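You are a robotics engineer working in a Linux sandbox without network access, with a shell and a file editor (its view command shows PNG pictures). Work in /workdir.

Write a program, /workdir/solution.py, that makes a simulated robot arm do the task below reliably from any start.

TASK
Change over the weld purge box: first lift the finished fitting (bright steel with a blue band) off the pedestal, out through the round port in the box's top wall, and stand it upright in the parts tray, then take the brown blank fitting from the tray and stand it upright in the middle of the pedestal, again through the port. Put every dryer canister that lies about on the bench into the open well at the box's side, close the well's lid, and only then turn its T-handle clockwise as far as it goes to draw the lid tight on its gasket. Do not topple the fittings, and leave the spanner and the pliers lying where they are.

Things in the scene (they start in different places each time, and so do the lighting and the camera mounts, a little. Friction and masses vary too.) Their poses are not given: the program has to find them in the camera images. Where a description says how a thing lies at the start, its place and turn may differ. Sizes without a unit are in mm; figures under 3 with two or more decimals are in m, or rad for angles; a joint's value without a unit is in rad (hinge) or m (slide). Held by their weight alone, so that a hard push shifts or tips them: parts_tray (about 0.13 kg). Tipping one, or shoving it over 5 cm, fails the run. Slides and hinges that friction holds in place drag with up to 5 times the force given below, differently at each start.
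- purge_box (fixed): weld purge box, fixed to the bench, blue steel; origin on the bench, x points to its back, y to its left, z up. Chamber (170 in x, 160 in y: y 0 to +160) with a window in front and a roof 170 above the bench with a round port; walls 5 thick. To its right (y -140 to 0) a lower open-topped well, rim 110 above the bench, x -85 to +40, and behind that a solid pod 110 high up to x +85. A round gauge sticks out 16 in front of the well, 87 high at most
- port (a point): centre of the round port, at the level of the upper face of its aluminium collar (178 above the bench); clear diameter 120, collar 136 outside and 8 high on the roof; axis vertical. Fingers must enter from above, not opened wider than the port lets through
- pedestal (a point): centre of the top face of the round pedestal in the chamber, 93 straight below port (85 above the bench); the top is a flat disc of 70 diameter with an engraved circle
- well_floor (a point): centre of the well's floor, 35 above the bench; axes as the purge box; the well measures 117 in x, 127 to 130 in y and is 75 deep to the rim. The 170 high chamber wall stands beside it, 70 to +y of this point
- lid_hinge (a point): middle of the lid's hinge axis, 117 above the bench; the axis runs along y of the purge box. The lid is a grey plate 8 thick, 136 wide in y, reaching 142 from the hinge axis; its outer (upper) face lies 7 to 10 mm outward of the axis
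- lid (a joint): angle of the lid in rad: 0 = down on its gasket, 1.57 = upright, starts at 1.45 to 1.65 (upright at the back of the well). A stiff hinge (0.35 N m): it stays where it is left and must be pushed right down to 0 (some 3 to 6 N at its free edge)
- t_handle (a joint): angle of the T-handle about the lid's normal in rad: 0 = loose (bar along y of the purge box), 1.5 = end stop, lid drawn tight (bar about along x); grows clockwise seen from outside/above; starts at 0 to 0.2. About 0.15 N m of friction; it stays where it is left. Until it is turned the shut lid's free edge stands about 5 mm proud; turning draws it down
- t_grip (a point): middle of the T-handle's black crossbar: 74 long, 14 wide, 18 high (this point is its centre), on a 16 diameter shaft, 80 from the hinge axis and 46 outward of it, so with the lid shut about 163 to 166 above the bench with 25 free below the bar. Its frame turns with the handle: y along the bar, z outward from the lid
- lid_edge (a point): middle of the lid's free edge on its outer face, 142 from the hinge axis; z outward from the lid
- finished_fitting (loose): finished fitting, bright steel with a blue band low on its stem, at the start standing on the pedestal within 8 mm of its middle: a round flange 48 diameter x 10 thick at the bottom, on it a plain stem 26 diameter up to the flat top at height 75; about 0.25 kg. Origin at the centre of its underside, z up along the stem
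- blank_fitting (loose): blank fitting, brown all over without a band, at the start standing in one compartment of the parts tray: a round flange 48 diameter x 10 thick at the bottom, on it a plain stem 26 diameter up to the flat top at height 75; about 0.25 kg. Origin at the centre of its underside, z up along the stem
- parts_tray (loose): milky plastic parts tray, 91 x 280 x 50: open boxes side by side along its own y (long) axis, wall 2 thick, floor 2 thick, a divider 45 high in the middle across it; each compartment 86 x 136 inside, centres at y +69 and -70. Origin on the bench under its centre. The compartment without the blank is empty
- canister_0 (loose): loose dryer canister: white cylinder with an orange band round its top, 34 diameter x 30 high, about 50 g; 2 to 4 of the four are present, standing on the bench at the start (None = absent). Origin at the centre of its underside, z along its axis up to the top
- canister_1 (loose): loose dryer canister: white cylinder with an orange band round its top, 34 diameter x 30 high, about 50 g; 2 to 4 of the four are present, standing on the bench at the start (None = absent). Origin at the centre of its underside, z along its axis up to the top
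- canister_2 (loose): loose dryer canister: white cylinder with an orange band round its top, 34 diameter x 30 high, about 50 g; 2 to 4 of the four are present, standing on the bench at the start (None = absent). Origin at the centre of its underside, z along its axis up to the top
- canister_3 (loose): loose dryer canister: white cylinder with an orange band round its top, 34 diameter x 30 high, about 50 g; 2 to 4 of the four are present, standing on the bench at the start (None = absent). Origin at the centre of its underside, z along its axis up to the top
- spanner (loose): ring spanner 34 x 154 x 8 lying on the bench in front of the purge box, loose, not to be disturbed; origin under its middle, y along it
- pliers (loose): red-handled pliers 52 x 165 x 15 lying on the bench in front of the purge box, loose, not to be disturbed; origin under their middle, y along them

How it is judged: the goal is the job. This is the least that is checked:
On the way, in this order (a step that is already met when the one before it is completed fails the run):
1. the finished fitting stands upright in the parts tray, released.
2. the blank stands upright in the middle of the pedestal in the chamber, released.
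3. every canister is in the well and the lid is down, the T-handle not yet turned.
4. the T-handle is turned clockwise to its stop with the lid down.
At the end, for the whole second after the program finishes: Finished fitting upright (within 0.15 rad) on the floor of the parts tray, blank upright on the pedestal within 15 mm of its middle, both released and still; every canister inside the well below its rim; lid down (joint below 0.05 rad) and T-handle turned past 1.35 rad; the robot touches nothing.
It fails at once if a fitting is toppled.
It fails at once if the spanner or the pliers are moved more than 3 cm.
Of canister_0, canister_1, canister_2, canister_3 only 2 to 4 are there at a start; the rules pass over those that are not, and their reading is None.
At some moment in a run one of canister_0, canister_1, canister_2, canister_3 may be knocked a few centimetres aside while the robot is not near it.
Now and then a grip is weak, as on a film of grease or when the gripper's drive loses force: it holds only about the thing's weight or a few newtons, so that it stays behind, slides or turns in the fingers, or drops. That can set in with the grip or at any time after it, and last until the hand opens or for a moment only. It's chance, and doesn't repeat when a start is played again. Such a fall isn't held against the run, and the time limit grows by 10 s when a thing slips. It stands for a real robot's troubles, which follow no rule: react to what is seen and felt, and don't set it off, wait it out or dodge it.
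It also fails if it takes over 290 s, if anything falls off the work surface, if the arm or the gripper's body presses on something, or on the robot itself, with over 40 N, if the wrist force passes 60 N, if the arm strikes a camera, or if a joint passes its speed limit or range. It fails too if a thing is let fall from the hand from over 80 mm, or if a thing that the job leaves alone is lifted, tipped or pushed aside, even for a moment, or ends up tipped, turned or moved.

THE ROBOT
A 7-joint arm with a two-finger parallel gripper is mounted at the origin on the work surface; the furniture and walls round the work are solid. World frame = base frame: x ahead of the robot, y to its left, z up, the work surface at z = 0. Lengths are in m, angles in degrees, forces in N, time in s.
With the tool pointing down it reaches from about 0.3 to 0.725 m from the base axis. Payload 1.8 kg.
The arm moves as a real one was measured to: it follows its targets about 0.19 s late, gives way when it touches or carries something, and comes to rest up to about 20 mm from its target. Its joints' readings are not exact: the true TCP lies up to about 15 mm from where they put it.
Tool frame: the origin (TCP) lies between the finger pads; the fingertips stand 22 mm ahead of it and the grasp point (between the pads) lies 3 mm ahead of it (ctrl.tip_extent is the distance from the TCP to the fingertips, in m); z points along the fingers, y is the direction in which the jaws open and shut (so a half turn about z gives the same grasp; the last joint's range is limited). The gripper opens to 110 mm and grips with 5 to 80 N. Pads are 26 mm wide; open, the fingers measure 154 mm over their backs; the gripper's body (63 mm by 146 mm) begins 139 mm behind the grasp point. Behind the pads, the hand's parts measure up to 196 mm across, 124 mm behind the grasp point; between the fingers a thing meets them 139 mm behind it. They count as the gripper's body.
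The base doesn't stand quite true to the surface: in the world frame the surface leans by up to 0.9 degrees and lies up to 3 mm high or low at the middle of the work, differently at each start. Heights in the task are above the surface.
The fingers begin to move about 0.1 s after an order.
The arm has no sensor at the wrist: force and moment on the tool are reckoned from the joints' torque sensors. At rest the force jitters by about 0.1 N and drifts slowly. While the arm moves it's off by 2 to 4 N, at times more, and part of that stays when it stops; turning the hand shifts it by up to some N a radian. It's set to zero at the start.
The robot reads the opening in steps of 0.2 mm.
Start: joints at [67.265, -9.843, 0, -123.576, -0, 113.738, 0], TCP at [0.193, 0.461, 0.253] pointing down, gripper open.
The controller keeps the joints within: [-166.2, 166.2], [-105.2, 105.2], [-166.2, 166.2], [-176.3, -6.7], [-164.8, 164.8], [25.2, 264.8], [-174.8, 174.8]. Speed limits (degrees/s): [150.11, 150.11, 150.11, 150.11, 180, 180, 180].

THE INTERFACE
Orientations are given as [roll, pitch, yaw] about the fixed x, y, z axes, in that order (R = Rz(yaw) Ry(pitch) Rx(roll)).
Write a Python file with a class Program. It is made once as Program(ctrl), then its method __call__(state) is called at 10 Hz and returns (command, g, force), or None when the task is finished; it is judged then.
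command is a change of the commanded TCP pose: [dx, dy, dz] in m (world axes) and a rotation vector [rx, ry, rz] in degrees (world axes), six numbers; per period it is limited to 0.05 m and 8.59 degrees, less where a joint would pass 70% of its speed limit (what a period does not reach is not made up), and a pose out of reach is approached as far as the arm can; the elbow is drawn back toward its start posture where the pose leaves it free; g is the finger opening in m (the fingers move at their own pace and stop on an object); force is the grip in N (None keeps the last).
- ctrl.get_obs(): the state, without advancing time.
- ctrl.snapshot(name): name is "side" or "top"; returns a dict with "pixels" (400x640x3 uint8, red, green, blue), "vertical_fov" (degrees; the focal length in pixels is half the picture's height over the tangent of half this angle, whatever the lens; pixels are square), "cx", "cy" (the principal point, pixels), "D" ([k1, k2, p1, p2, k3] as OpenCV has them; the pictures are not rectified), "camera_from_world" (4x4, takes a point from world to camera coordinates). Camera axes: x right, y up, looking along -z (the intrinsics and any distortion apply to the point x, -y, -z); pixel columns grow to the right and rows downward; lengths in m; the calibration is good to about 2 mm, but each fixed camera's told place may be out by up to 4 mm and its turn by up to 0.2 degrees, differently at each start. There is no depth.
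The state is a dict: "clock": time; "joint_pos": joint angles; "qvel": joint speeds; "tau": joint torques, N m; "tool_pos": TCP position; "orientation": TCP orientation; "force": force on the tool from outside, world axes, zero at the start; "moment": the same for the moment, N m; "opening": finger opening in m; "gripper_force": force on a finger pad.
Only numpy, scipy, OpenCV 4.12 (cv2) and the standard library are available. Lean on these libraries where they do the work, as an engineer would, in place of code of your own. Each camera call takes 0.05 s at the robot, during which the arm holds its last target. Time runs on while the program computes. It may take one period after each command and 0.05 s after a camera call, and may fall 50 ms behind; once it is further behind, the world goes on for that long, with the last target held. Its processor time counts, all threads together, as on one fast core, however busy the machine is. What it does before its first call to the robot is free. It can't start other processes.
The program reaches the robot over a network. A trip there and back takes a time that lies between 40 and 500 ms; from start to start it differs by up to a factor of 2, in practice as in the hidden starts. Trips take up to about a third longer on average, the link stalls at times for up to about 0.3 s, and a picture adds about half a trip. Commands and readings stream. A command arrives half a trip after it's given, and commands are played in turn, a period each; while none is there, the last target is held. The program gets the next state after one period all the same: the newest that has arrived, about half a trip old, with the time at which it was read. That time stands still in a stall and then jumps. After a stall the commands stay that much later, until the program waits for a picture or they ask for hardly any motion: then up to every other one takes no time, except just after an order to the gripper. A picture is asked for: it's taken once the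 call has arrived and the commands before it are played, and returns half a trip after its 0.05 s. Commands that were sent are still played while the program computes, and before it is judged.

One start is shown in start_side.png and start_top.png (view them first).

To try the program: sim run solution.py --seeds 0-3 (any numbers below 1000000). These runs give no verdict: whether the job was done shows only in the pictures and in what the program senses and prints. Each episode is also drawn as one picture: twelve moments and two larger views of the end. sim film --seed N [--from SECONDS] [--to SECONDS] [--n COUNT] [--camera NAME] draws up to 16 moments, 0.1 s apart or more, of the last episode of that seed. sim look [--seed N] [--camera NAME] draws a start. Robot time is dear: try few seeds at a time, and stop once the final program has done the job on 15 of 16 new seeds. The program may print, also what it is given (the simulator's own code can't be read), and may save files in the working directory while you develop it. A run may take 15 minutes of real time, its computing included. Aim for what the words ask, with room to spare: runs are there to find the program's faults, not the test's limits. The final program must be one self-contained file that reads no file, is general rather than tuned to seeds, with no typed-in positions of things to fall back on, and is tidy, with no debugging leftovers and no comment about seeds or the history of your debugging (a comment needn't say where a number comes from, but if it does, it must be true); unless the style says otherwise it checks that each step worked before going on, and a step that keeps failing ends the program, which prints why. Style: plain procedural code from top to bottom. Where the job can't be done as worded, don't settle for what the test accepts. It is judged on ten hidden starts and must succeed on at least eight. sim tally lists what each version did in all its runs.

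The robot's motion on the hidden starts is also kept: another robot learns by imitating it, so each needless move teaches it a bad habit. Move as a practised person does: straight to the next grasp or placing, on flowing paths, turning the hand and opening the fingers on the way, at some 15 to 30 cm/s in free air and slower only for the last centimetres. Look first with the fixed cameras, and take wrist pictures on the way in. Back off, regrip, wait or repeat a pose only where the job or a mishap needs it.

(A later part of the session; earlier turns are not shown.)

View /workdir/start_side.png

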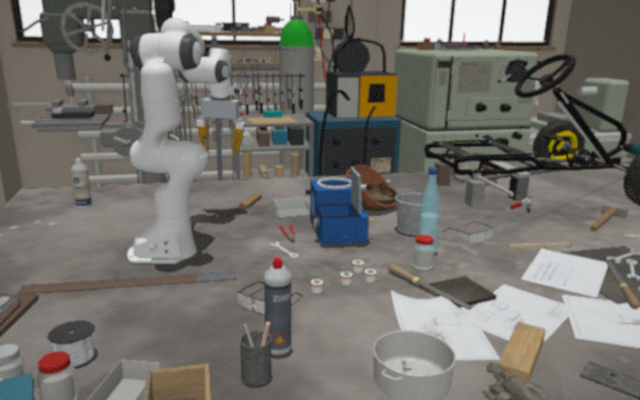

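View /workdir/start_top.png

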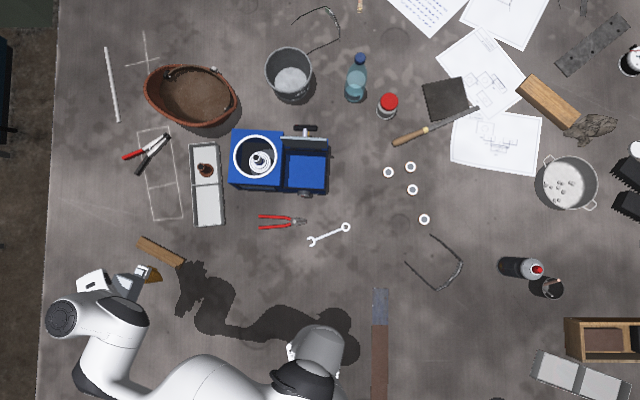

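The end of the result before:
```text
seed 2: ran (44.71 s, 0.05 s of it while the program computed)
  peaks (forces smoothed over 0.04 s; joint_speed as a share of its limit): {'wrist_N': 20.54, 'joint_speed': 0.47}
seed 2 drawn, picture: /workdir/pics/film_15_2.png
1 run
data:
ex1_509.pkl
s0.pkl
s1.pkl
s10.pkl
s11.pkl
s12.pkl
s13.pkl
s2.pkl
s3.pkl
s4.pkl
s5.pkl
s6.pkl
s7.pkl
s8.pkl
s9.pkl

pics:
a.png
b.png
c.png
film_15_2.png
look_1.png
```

```bash
cd /workdir; cat > u.py <<'E'
import numpy as np,cv2,pickle
from scipy.spatial.transform import Rotation as Rot
np.set_printoptions(precision=1,suppress=True,linewidth=200)
def proj(c,P):
    P=np.atleast_2d(P);T=c['camera_from_world'];q=P@T[:3,:3].T+T[:3,3]
    x=q[:,0]/-q[:,2];y=q[:,1]/q[:,2];f=200/np.tan(np.radians(c['vertical_fov'])/2);k=1+c['D'][0]*(x*x+y*y)
    return np.c_[c['cx']+f*k*x,c['cy']+f*k*y]
def crop(c,P,w,h,s):
    u=proj(c,P)[0]
    M=np.array([[s,0,(w/2-u[0])*s],[0,s,(h/2-u[1])*s]])
    return cv2.warpAffine(c['pixels'][...,::-1].copy(),M,(w*s,h*s),flags=cv2.INTER_CUBIC),lambda Q:proj(c,Q)@M[:,:2].T+M[:,2]
def grid(t,cols):
    t=list(t)
    while len(t)%cols:t.append(t[0]*0)
    return np.vstack([np.hstack(t[i:i+cols]) for i in range(0,len(t),cols)])
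E
python3 - <<'E'
from u import *
log,sh=pickle.load(open('data/ex1_509.pkl','rb'))
for n in('top','side'):
    t=[]
    for s in sh:
        R=Rot.from_euler('xyz',s['st']['orientation'],degrees=True);p=s['st']['tool_pos']
        im,f=crop(s[n],p+R.apply([0,0,-.08]),*( (100,100,4) if n=='side' else (134,134,3)))
        cv2.circle(im,tuple(f(p)[0].astype(int)),2,(0,0,255),-1);t.append(im)
    cv2.imwrite(f'pics/{n}.png',grid(t,5))
for st,p,q,g in log[:260:2]:
    R=Rot.from_euler('xyz',st['orientation'],degrees=True)
    print('%.2f'%st['clock'],p*1e3,(st['tool_pos']-p)*1e3,(R*Rot.from_quat(q).inv()).as_rotvec(degrees=True),st['force'],round(st['opening'],4))
E
```

View /workdir/pics/top.png

View /workdir/pics/side.png

View /workdir/pics/film_15_2.png

```text
0.00 [194.6 459.5 252.9] [-1.6  1.2 -2. ] [-0.2  0.1  0.3] [0. 0. 0.] 0.1105
0.46 [206.8 447.8 252.5] [-13.8  12.8  -1.5] [-0.2  0.1  2.7] [-0. -0. -0.] 0.1102
0.66 [229.1 426.6 251.6] [-33.6  32.6  -1.1] [-0.2  0.2  6.7] [-0.3  0.6  0.1] 0.1101
0.86 [259.4 397.7 250.5] [-50.   52.   -3.1] [-0.4  0.6 10.5] [-0.9  0.3 -0.1] 0.1101
1.06 [295.5 363.2 249.2] [-60.5  65.4  -4.5] [-0.5  1.1 13. ] [-0.2 -0.8  1.2] 0.1101
1.26 [335.4 325.1 247.7] [-67.9  72.9  -3.3] [-0.3  1.4 14.7] [-0.1  0.3  1.2] 0.1101
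1.46 [376.9 285.6 246.1] [-72.1  75.2  -2. ] [-0.2  1.5 15.6] [ 0.6 -1.2 -0.3] 0.1101
1.66 [417.9 246.5 244.6] [-73.3  74.1  -1.5] [ 0.   1.5 15.7] [-1.2 -1.9 -0.5] 0.1101
1.86 [456.1 210.  243.1] [-73.4  68.7  -0.5] [ 0.5  1.2 15.2] [-0.3 -1.4 -1.1] 0.1101
2.06 [489.6 178.  241.9] [-72.7  59.5  -1.2] [ 1.1  0.9 13.9] [-0.9 -2.5 -0.9] 0.1101
2.26 [516.2 152.7 240.9] [-63.8  47.7  -1.5] [ 0.9  0.6 11.9] [-2.6 -1.4  0.5] 0.1101
2.45 [533.7 136.  240.2] [-49.6  32.9  -2.1] [0.2 0.2 9.5] [-1.2 -1.8 -0.6] 0.1101
2.66 [540. 130. 240.] [-28.6  14.1  -3.6] [-0.2  0.   5.7] [-1.3 -2.3 -0.1] 0.1101
2.86 [540. 130. 240.] [-11.2  -0.1  -5.1] [-0.3 -0.1  2.7] [-1.1 -2.1 -0.3] 0.1101
3.05 [540. 130. 240.] [-4.1 -5.2 -6.1] [-0.3 -0.2  1.6] [-1.3 -2.3 -0.8] 0.1101
3.26 [540. 130. 240.] [-3.4 -3.8 -5.9] [-0.4 -0.2  1.5] [-1.2 -2.1 -0.6] 0.1101
3.46 [540. 130. 240.] [-3.4 -3.  -5.7] [-0.4 -0.3  1.5] [-0.8 -2.3 -0.4] 0.1101
3.66 [540. 130. 240.] [-3.4 -3.4 -5.7] [-0.4 -0.3  1.4] [-0.7 -2.4 -0.2] 0.1101
3.86 [540. 130. 240.] [-3.3 -3.5 -5.7] [-0.4 -0.3  1.4] [-0.8 -2.5 -0. ] 0.1101
4.37 [540. 130. 233.] [-3.3 -3.5  1.4] [-0.4 -0.3  1.4] [-0.6 -2.5  0. ] 0.1101
4.57 [540.  130.  222.1] [-3.4 -3.6 11.9] [-0.4 -0.2  1.4] [-0.6 -2.2  0.7] 0.0711
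4.77 [540. 130. 220.] [-4.  -3.8  8.9] [-0.6  0.2  1.3] [-0.3 -2.1  0.4] 0.0503
4.97 [540. 130. 220.] [-2.3 -3.6  0.7] [-0.7  0.5  1.3] [-0.  -2.2  0.3] 0.05
5.17 [540. 130. 220.] [-1.8 -3.6 -2.6] [-0.8  0.6  1.3] [-0.1 -2.   0. ] 0.05
5.37 [540. 130. 220.] [-1.6 -3.6 -2.6] [-0.8  0.6  1.3] [-0.4 -1.8  0.4] 0.05
5.57 [540. 130. 220.] [-1.6 -3.6 -2.6] [-0.8  0.6  1.3] [-0.3 -1.9  0.4] 0.05
5.77 [540. 130. 220.] [-1.6 -3.5 -2.7] [-0.8  0.6  1.3] [-0.4 -2.   0.6] 0.05
5.97 [540. 130. 220.] [-1.6 -3.5 -2.7] [-0.8  0.6  0.1] [-0.4 -1.9  0.6] 0.05
6.47 [540. 130. 220.] [-1.7 -3.4 -2.7] [-0.8  0.6 -8.1] [-0.4 -2.   0.5] 0.05
6.67 [540. 130. 220.] [-2.  -1.8 -2.7] [ -0.8   0.5 -20.5] [-0.6 -1.7  0.3] 0.05
6.88 [540. 130. 220.] [-2.3 -0.7 -2.7] [ -0.9   0.4 -29.1] [ 0.1 -1.5  0.6] 0.05
7.08 [540. 130. 220.] [-2.1 -1.4 -2.7] [ -0.9   0.4 -32.9] [-1.  -2.2 -0.3] 0.05
7.27 [540. 130. 220.] [-2.  -1.8 -2.7] [ -0.9   0.4 -32.9] [-2.1 -1.   0.7] 0.05
7.47 [540. 130. 220.] [-2.1 -1.7 -2.7] [ -0.8   0.5 -26.7] [-0.9 -0.1 -0.2] 0.05
7.67 [540. 130. 220.] [-2.1 -1.7 -2.7] [ -0.8   0.5 -16.2] [-0.2 -0.9 -0.9] 0.05
7.88 [540. 130. 220.] [-2.1 -1.6 -2.8] [-0.7  0.6 -6.2] [-0.1 -0.3 -1. ] 0.05
8.07 [540. 130. 220.] [-2.2 -1.4 -2.8] [-0.7  0.6 -2.6] [ 0.2 -0.2  0. ] 0.05
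8.28 [540. 130. 220.] [-2.2 -1.  -2.8] [-0.7  0.6 -2. ] [ 0.1 -0.4 -0.1] 0.05
8.47 [540. 130. 220.] [-2.3 -0.9 -2.8] [-0.7  0.6 -1.9] [ 0.3 -0.2 -0.2] 0.05
8.67 [540. 130. 220.] [-2.2 -1.  -2.8] [-0.7  0.6 -1.8] [ 0.2 -0.4 -0.2] 0.05
8.88 [540. 130. 220.] [-2.2 -0.9 -2.8] [-0.7  0.6 -1.8] [ 0.3 -0.4 -0.3] 0.05
9.38 [540. 130. 227.] [-2.3 -0.9 -9.8] [-0.7  0.6 -1.8] [ 0.1 -0.5 -0.2] 0.05
9.58 [540.  130.  237.9] [ -2.3  -0.9 -20.7] [-0.7  0.6 -1.8] [ 0.3 -0.3 -0.3] 0.0855
9.78 [540. 130. 240.] [ -1.1  -0.6 -21.3] [-0.6  0.5 -1.8] [-0.1 -0.1 -0.6] 0.1096
9.98 [540. 130. 240.] [  3.3   0.6 -14.2] [-0.4 -0.3 -1.8] [ 0.1 -0.7 -1. ] 0.1101
10.18 [540. 130. 240.] [  4.2   0.8 -10.8] [-0.3 -0.6 -1.8] [ 0.  -0.7 -1.1] 0.1101
10.38 [540. 130. 240.] [  4.1   0.8 -10.8] [-0.3 -0.5 -1.8] [ 0.2 -0.3 -1.3] 0.1101
10.58 [540. 130. 240.] [  4.    0.8 -10.8] [-0.3 -0.5 -1.8] [ 0.3 -0.8 -1.5] 0.1101
10.78 [540. 130. 240.] [  4.    0.8 -10.8] [-0.3 -0.5 -1.8] [ 0.2 -0.5 -1.4] 0.1101
10.98 [538.5 132.2 238.9] [ 5.6 -1.3 -9.7] [-0.3 -0.5 -1.8] [ 0.2 -0.6 -1.5] 0.1101
11.52 [527.5 147.7 230.6] [ 16.5 -16.8  -1.5] [-0.3 -0.5 -1.8] [ 0.4 -0.8 -1.5] 0.1101
11.71 [508.9 174.1 216.7] [ 34.2 -39.6  12.4] [-0.3 -0.5 -1.4] [ 0.8 -1.9 -0.6] 0.1101
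11.92 [486.  206.5 199.5] [ 46.  -56.7  22.5] [-0.4  0.4 -0.1] [ 1.7 -1.6  1. ] 0.1101
12.12 [462.2 240.2 181.7] [ 49.1 -62.6  25.1] [-0.6  1.2  0.3] [ 0.8 -1.5  0.8] 0.1101
12.32 [441.  270.2 165.8] [ 55.  -61.3  35.3] [-0.2 -0.  -0.1] [ 1.7 -1.7  1.4] 0.1101
12.52 [425.8 291.7 154.4] [ 59.6 -65.8  40.3] [-1.  -1.8 -1.3] [  7.6 -13.1  13. ] 0.1101
12.72 [420. 300. 150.] [ 39.  -42.9  28.7] [-0.4 -1.  -0.8] [ 1.  -1.2  0.8] 0.1101
12.92 [420. 300. 150.] [ 1.1 -6.5 -0. ] [-0.8  0.7  0.6] [-1.7  0.9 -1.1] 0.1101
13.12 [420. 300. 150.] [-3.8 -1.2 -5.1] [-0.8  0.8  0.6] [ 0.2 -0.1 -0.1] 0.1101
13.32 [420. 300. 150.] [-1.5 -3.5 -4.9] [-0.8  0.7  0.3] [-0.  -0.2  0.1] 0.1101
13.51 [420. 300. 150.] [-0.7 -4.5 -4.9] [-0.8  0.7  0.1] [-0.4 -0.4  0.1] 0.1101
13.72 [420. 300. 150.] [-0.9 -4.3 -4.9] [-0.8  0.7  0.2] [-0.1 -0.5 -0. ] 0.1101
13.92 [420. 300. 150.] [-1.  -4.2 -4.9] [-0.8  0.7  0.2] [ 0.  -0.4 -0.2] 0.1101
14.42 [420.  295.1 158.3] [ -1.    0.7 -13.2] [-0.7  0.7  2.4] [ 0.1 -0.3 -0.3] 0.1101
14.61 [420.  282.5 179.8] [ -0.7  13.  -34.7] [-0.7  0.8  7.9] [ 0.1  0.2 -0.1] 0.1101
14.82 [420.  264.8 209.8] [  3.8  27.1 -59.8] [-0.4  0.3 12.9] [-0.3 -0.  -1.5] 0.1101
15.02 [420.  245.  243.5] [  6.6  35.3 -73.5] [-0.3 -0.1 15.9] [-0.5  0.2 -1.1] 0.1101
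15.22 [420.  225.9 275.9] [  6.   37.4 -72.7] [-0.3 -0.2 16.6] [-0.7  0.4 -0.7] 0.1101
15.42 [420.  210.4 302.3] [  5.6  33.  -62.9] [-0.2 -0.4 14.9] [ 1.2 -0.2  0.7] 0.1101
15.62 [420.  201.3 317.8] [  5.2  23.  -45.8] [-0.1 -0.5 10.7] [-0.3 -0.6  0.4] 0.1101
15.81 [420. 200. 320.] [  4.8  10.4 -23.8] [ 0.  -0.6  5.1] [-0.9 -0.5 -0.6] 0.1101
16.02 [420. 200. 320.] [ 4.7  2.9 -9.8] [ 0.1 -0.7  1.5] [-1. -1.  2.] 0.1101
16.53 [420.5 190.9 320. ] [ 3.7 11.2 -8.4] [ 0.1 -0.6  1.4] [-0.7 -0.3  1. ] 0.1101
16.73 [422.1 165.7 320. ] [ 2.2 35.8 -8.5] [ 0.1 -0.6  3.5] [-0.8 -0.1  0.9] 0.1101
16.79 [424.4 127.4 320. ] [ 0.2 72.8 -8.6] [ 0.1 -0.5  6.8] [-0.9 -0.4  0.6] 0.1101
17.13 [427.2  79.2 320. ] [ 4.2 93.6 -6.3] [ 0.5 -0.1  7.7] [-0.7 -0.8 -0.8] 0.1101
17.33 [430.6  24.  320. ] [  3.5 120.5  -5.5] [0.8 0.1 9.4] [-1.4  0.5  0.1] 0.1101
17.53 [434.1 -35.  320. ] [  4.  130.9  -5.1] [ 0.7 -0.   9.7] [-0.1 -0.5 -0.8] 0.1101
17.73 [437.7 -94.8 320. ] [  3.7 134.   -4.6] [ 0.7 -0.2  9.8] [-1.  -0.9 -0.4] 0.1101
17.93 [ 441.1 -152.3  320. ] [  1.3 131.5  -5.4] [ 0.7 -0.3  9.7] [-1.1 -1.6 -1.1] 0.1101
18.13 [ 444.3 -204.4  320. ] [ -7.4 125.   -7. ] [ 1.  -0.3  9.1] [-1.  -0.8  0. ] 0.1101
18.33 [ 446.9 -248.   320. ] [-12.5 113.4  -5.4] [ 1.3 -0.6  7.9] [-1.4 -0.7  0.2] 0.1101
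18.53 [ 448.8 -280.1  320. ] [-13.5  92.4  -4.8] [ 0.9 -0.5  6.1] [-1.7 -1.7 -0.9] 0.1101
18.73 [ 449.9 -297.7  320. ] [-13.   62.3  -5.3] [ 0.  -0.   3.7] [-1.8 -1.7 -0.6] 0.1101
18.93 [ 450. -300.  320.] [-10.1  31.1  -6. ] [-0.2  0.1  0.9] [-1.5 -0.8 -0.3] 0.1101
18.97 [ 450. -300.  320.] [-9.3 25.3 -6.1] [-0.2  0.1  0.4] [-2.1 -0.5 -0.3] 0.1101
19.33 [ 450. -300.  320.] [-4.7  0.5 -7.3] [-0.4  0.1 -1.7] [-1.9 -0.9 -0.5] 0.1101
19.53 [ 450. -300.  320.] [-3.2  1.3 -6.8] [-0.5  0.1 -1.7] [-1.8 -0.6 -0.7] 0.1101
19.73 [ 450. -300.  320.] [-2.9  1.7 -6.3] [-0.5  0.  -1.7] [-2.2 -0.8 -0.6] 0.1101
19.93 [ 450. -300.  320.] [-3.1  1.4 -6.1] [-0.6  0.  -1.7] [-2.  -0.7 -0.7] 0.1101
20.13 [ 450.4 -300.4  317.1] [-3.5  1.7 -3.1] [-0.6  0.  -1.8] [-2.1 -0.5 -0.8] 0.1101
20.72 [ 453.1 -303.1  296.1] [-6.4  4.3 17.6] [-0.6  0.1 -1.8] [-2.  -0.6 -0.8] 0.1101
20.92 [ 457.8 -307.8  260.4] [-11.2   8.9  50. ] [-0.4  0.4 -1.8] [-2.3 -0.3  0.1] 0.1101
21.12 [ 463.5 -313.5  216.5] [-12.4  10.6  75.4] [-0.4  0.6 -1.8] [-1.8 -0.3  1. ] 0.1101
21.32 [ 469.4 -319.4  171. ] [-12.5  10.8  82. ] [-0.4  0.7 -1.7] [-1.6 -0.9 -0.3] 0.1101
21.52 [ 474.7 -324.7  130.3] [-12.5  10.4  75.9] [-0.4  0.9 -1.7] [-1.6 -1.6  0.3] 0.1101
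21.72 [ 478.5 -328.5  101.2] [-11.5   8.8  59.5] [-0.4  1.  -1.7] [-2.2 -2.   0.6] 0.1101
21.92 [ 480. -330.   90.] [-9.   5.5 31.4] [-0.4  1.2 -1.7] [-1.1 -3.3 -0.6] 0.1101
22.12 [ 480. -330.   90.] [-6.2  1.9  4.3] [-0.4  1.3 -1.7] [-0.7 -2.3 -0.7] 0.1101
22.32 [ 480. -330.   90.] [-5.6  1.  -5.5] [-0.4  1.4 -1.7] [-1.3 -1.5 -0.3] 0.1101
22.52 [ 480. -330.   90.] [-4.8  1.1 -5.7] [-0.3  1.3 -1.7] [-1.4 -2.   0.3] 0.1101
22.72 [ 480. -330.   90.] [-4.5  1.4 -5.8] [-0.2  1.2 -1.7] [-1.4 -2.1  0.1] 0.1101
22.92 [ 480. -330.   90.] [-4.2  1.8 -6. ] [-0.1  1.1 -1.7] [-1.5 -2.   0.5] 0.1101
23.12 [ 480. -330.   90.] [-3.9  2.2 -6.1] [ 0.   1.1 -1.7] [-1.7 -2.2  0.5] 0.1101
23.62 [ 480. -330.   90.] [-3.6  2.7 -6.3] [0.2 1.  2.7] [-1.9 -2.1  0.7] 0.1101
23.82 [ 480. -330.   90.] [-3.8  2.3 -6.3] [ 0.3  0.9 14. ] [-1.9 -2.1  1. ] 0.1101
24.02 [ 480. -330.   90.] [-4.4  1.4 -6.3] [ 0.4  0.9 25.1] [-2.  -0.9  0.9] 0.1101
24.22 [ 480. -330.   90.] [-4.4  1.3 -6.2] [ 0.4  0.9 31.8] [-1.  -1.1  1.2] 0.1101
24.43 [ 480. -330.   90.] [-5.1  0.  -6.1] [ 0.4  0.9 33.2] [-2.5 -1.9  0.6] 0.1101
24.62 [ 480. -330.   90.] [-5.2 -0.5 -5.8] [ 0.4  0.8 32.2] [-2.5 -1.8  0.8] 0.1101
24.82 [ 480. -330.   90.] [-4.9 -0.4 -5.3] [ 0.3  0.8 24.2] [-4.1 -1.2  0.5] 0.1101
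25.02 [ 480. -330.   90.] [-4.7 -0.4 -5. ] [ 0.1  0.9 11.8] [-3.  -0.8 -0.3] 0.1101
25.22 [ 480. -330.   90.] [-4.8 -0.5 -5. ] [0.  0.9 4.2] [-2.9  0.1 -1.1] 0.1101
25.43 [ 480. -330.   90.] [-4.7 -0.5 -5. ] [0.  0.9 1.8] [-3.3  0.3 -1.2] 0.1101
25.62 [ 480. -330.   90.] [-4.7 -0.5 -5. ] [0.  0.9 1.4] [-3.4  0.2 -1.1] 0.1101
25.82 [ 480. -330.   90.] [-4.6 -0.2 -5. ] [0.  0.9 1.3] [-3.4  0.1 -1. ] 0.1101
26.02 [ 480. -330.   90.] [-4.   0.8 -5.2] [0.1 0.8 1.3] [-2.8  0.1 -0.7] 0.1101
26.23 [ 479.6 -328.3   93.3] [-3.3 -0.3 -8.7] [0.2 0.8 0.1] [-3.  -0.2 -0.6] 0.1101
26.76 [ 476.9 -316.5  117. ] [ -0.3 -11.5 -32.7] [ 0.4  0.7 -8.2] [-3.3 -1.  -1. ] 0.1101
26.96 [ 472.2 -296.3  157.4] [  7.8 -28.7 -70.4] [  0.2   0.5 -20.7] [-4.  -0.8 -2. ] 0.1101
27.16 [ 466.5 -271.5  207. ] [ 19.9 -43.5 -97.5] [  0.1  -0.2 -29.2] [-2.7 -0.7 -1.9] 0.1101
27.36 [ 460.6 -245.8  258.5] [  25.5  -49.  -104.6] [  0.5  -0.3 -33.2] [-4.2 -0.4 -1.9] 0.1101
27.56 [ 455.3 -222.8  304.4] [ 23.9 -45.4 -96.4] [  0.8  -0.5 -32.5] [-2.8 -2.1 -0.5] 0.1101
27.76 [ 451.5 -206.3  337.4] [ 16.9 -35.  -77.5] [  0.9  -0.7 -27.1] [-2.8 -0.6  0.4] 0.1101
27.96 [ 450. -200.  350.] [ 11.1 -18.  -45.5] [  0.9  -0.9 -16.5] [-2.  -0.8  0.1] 0.1101
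28.47 [ 452.2 -198.7  355.7] [  3.2   0.5 -12.3] [ 0.7 -0.  -2.4] [-1.6 -2.1 -0.2] 0.1101
28.67 [ 458.3 -195.1  371.9] [ -3.1  -3.  -28.5] [ 0.8  3.2 -2.2] [-1.4 -2.2  0. ] 0.1101
28.87 [ 467.7 -189.6  396.8] [-11.8  -8.8 -51.4] [ 0.8  8.  -2. ] [-0.4 -2.  -0.3] 0.1101
29.07 [ 479.8 -182.5  428.9] [-21.2 -15.4 -69.1] [ 0.5 12.6 -2. ] [-1.5 -2.3 -1.2] 0.1101
29.27 [ 494.1 -174.1  466.7] [-24.9 -18.3 -79. ] [ 0.5 15.4 -1.9] [-2.6 -2.3 -0.8] 0.1101
```

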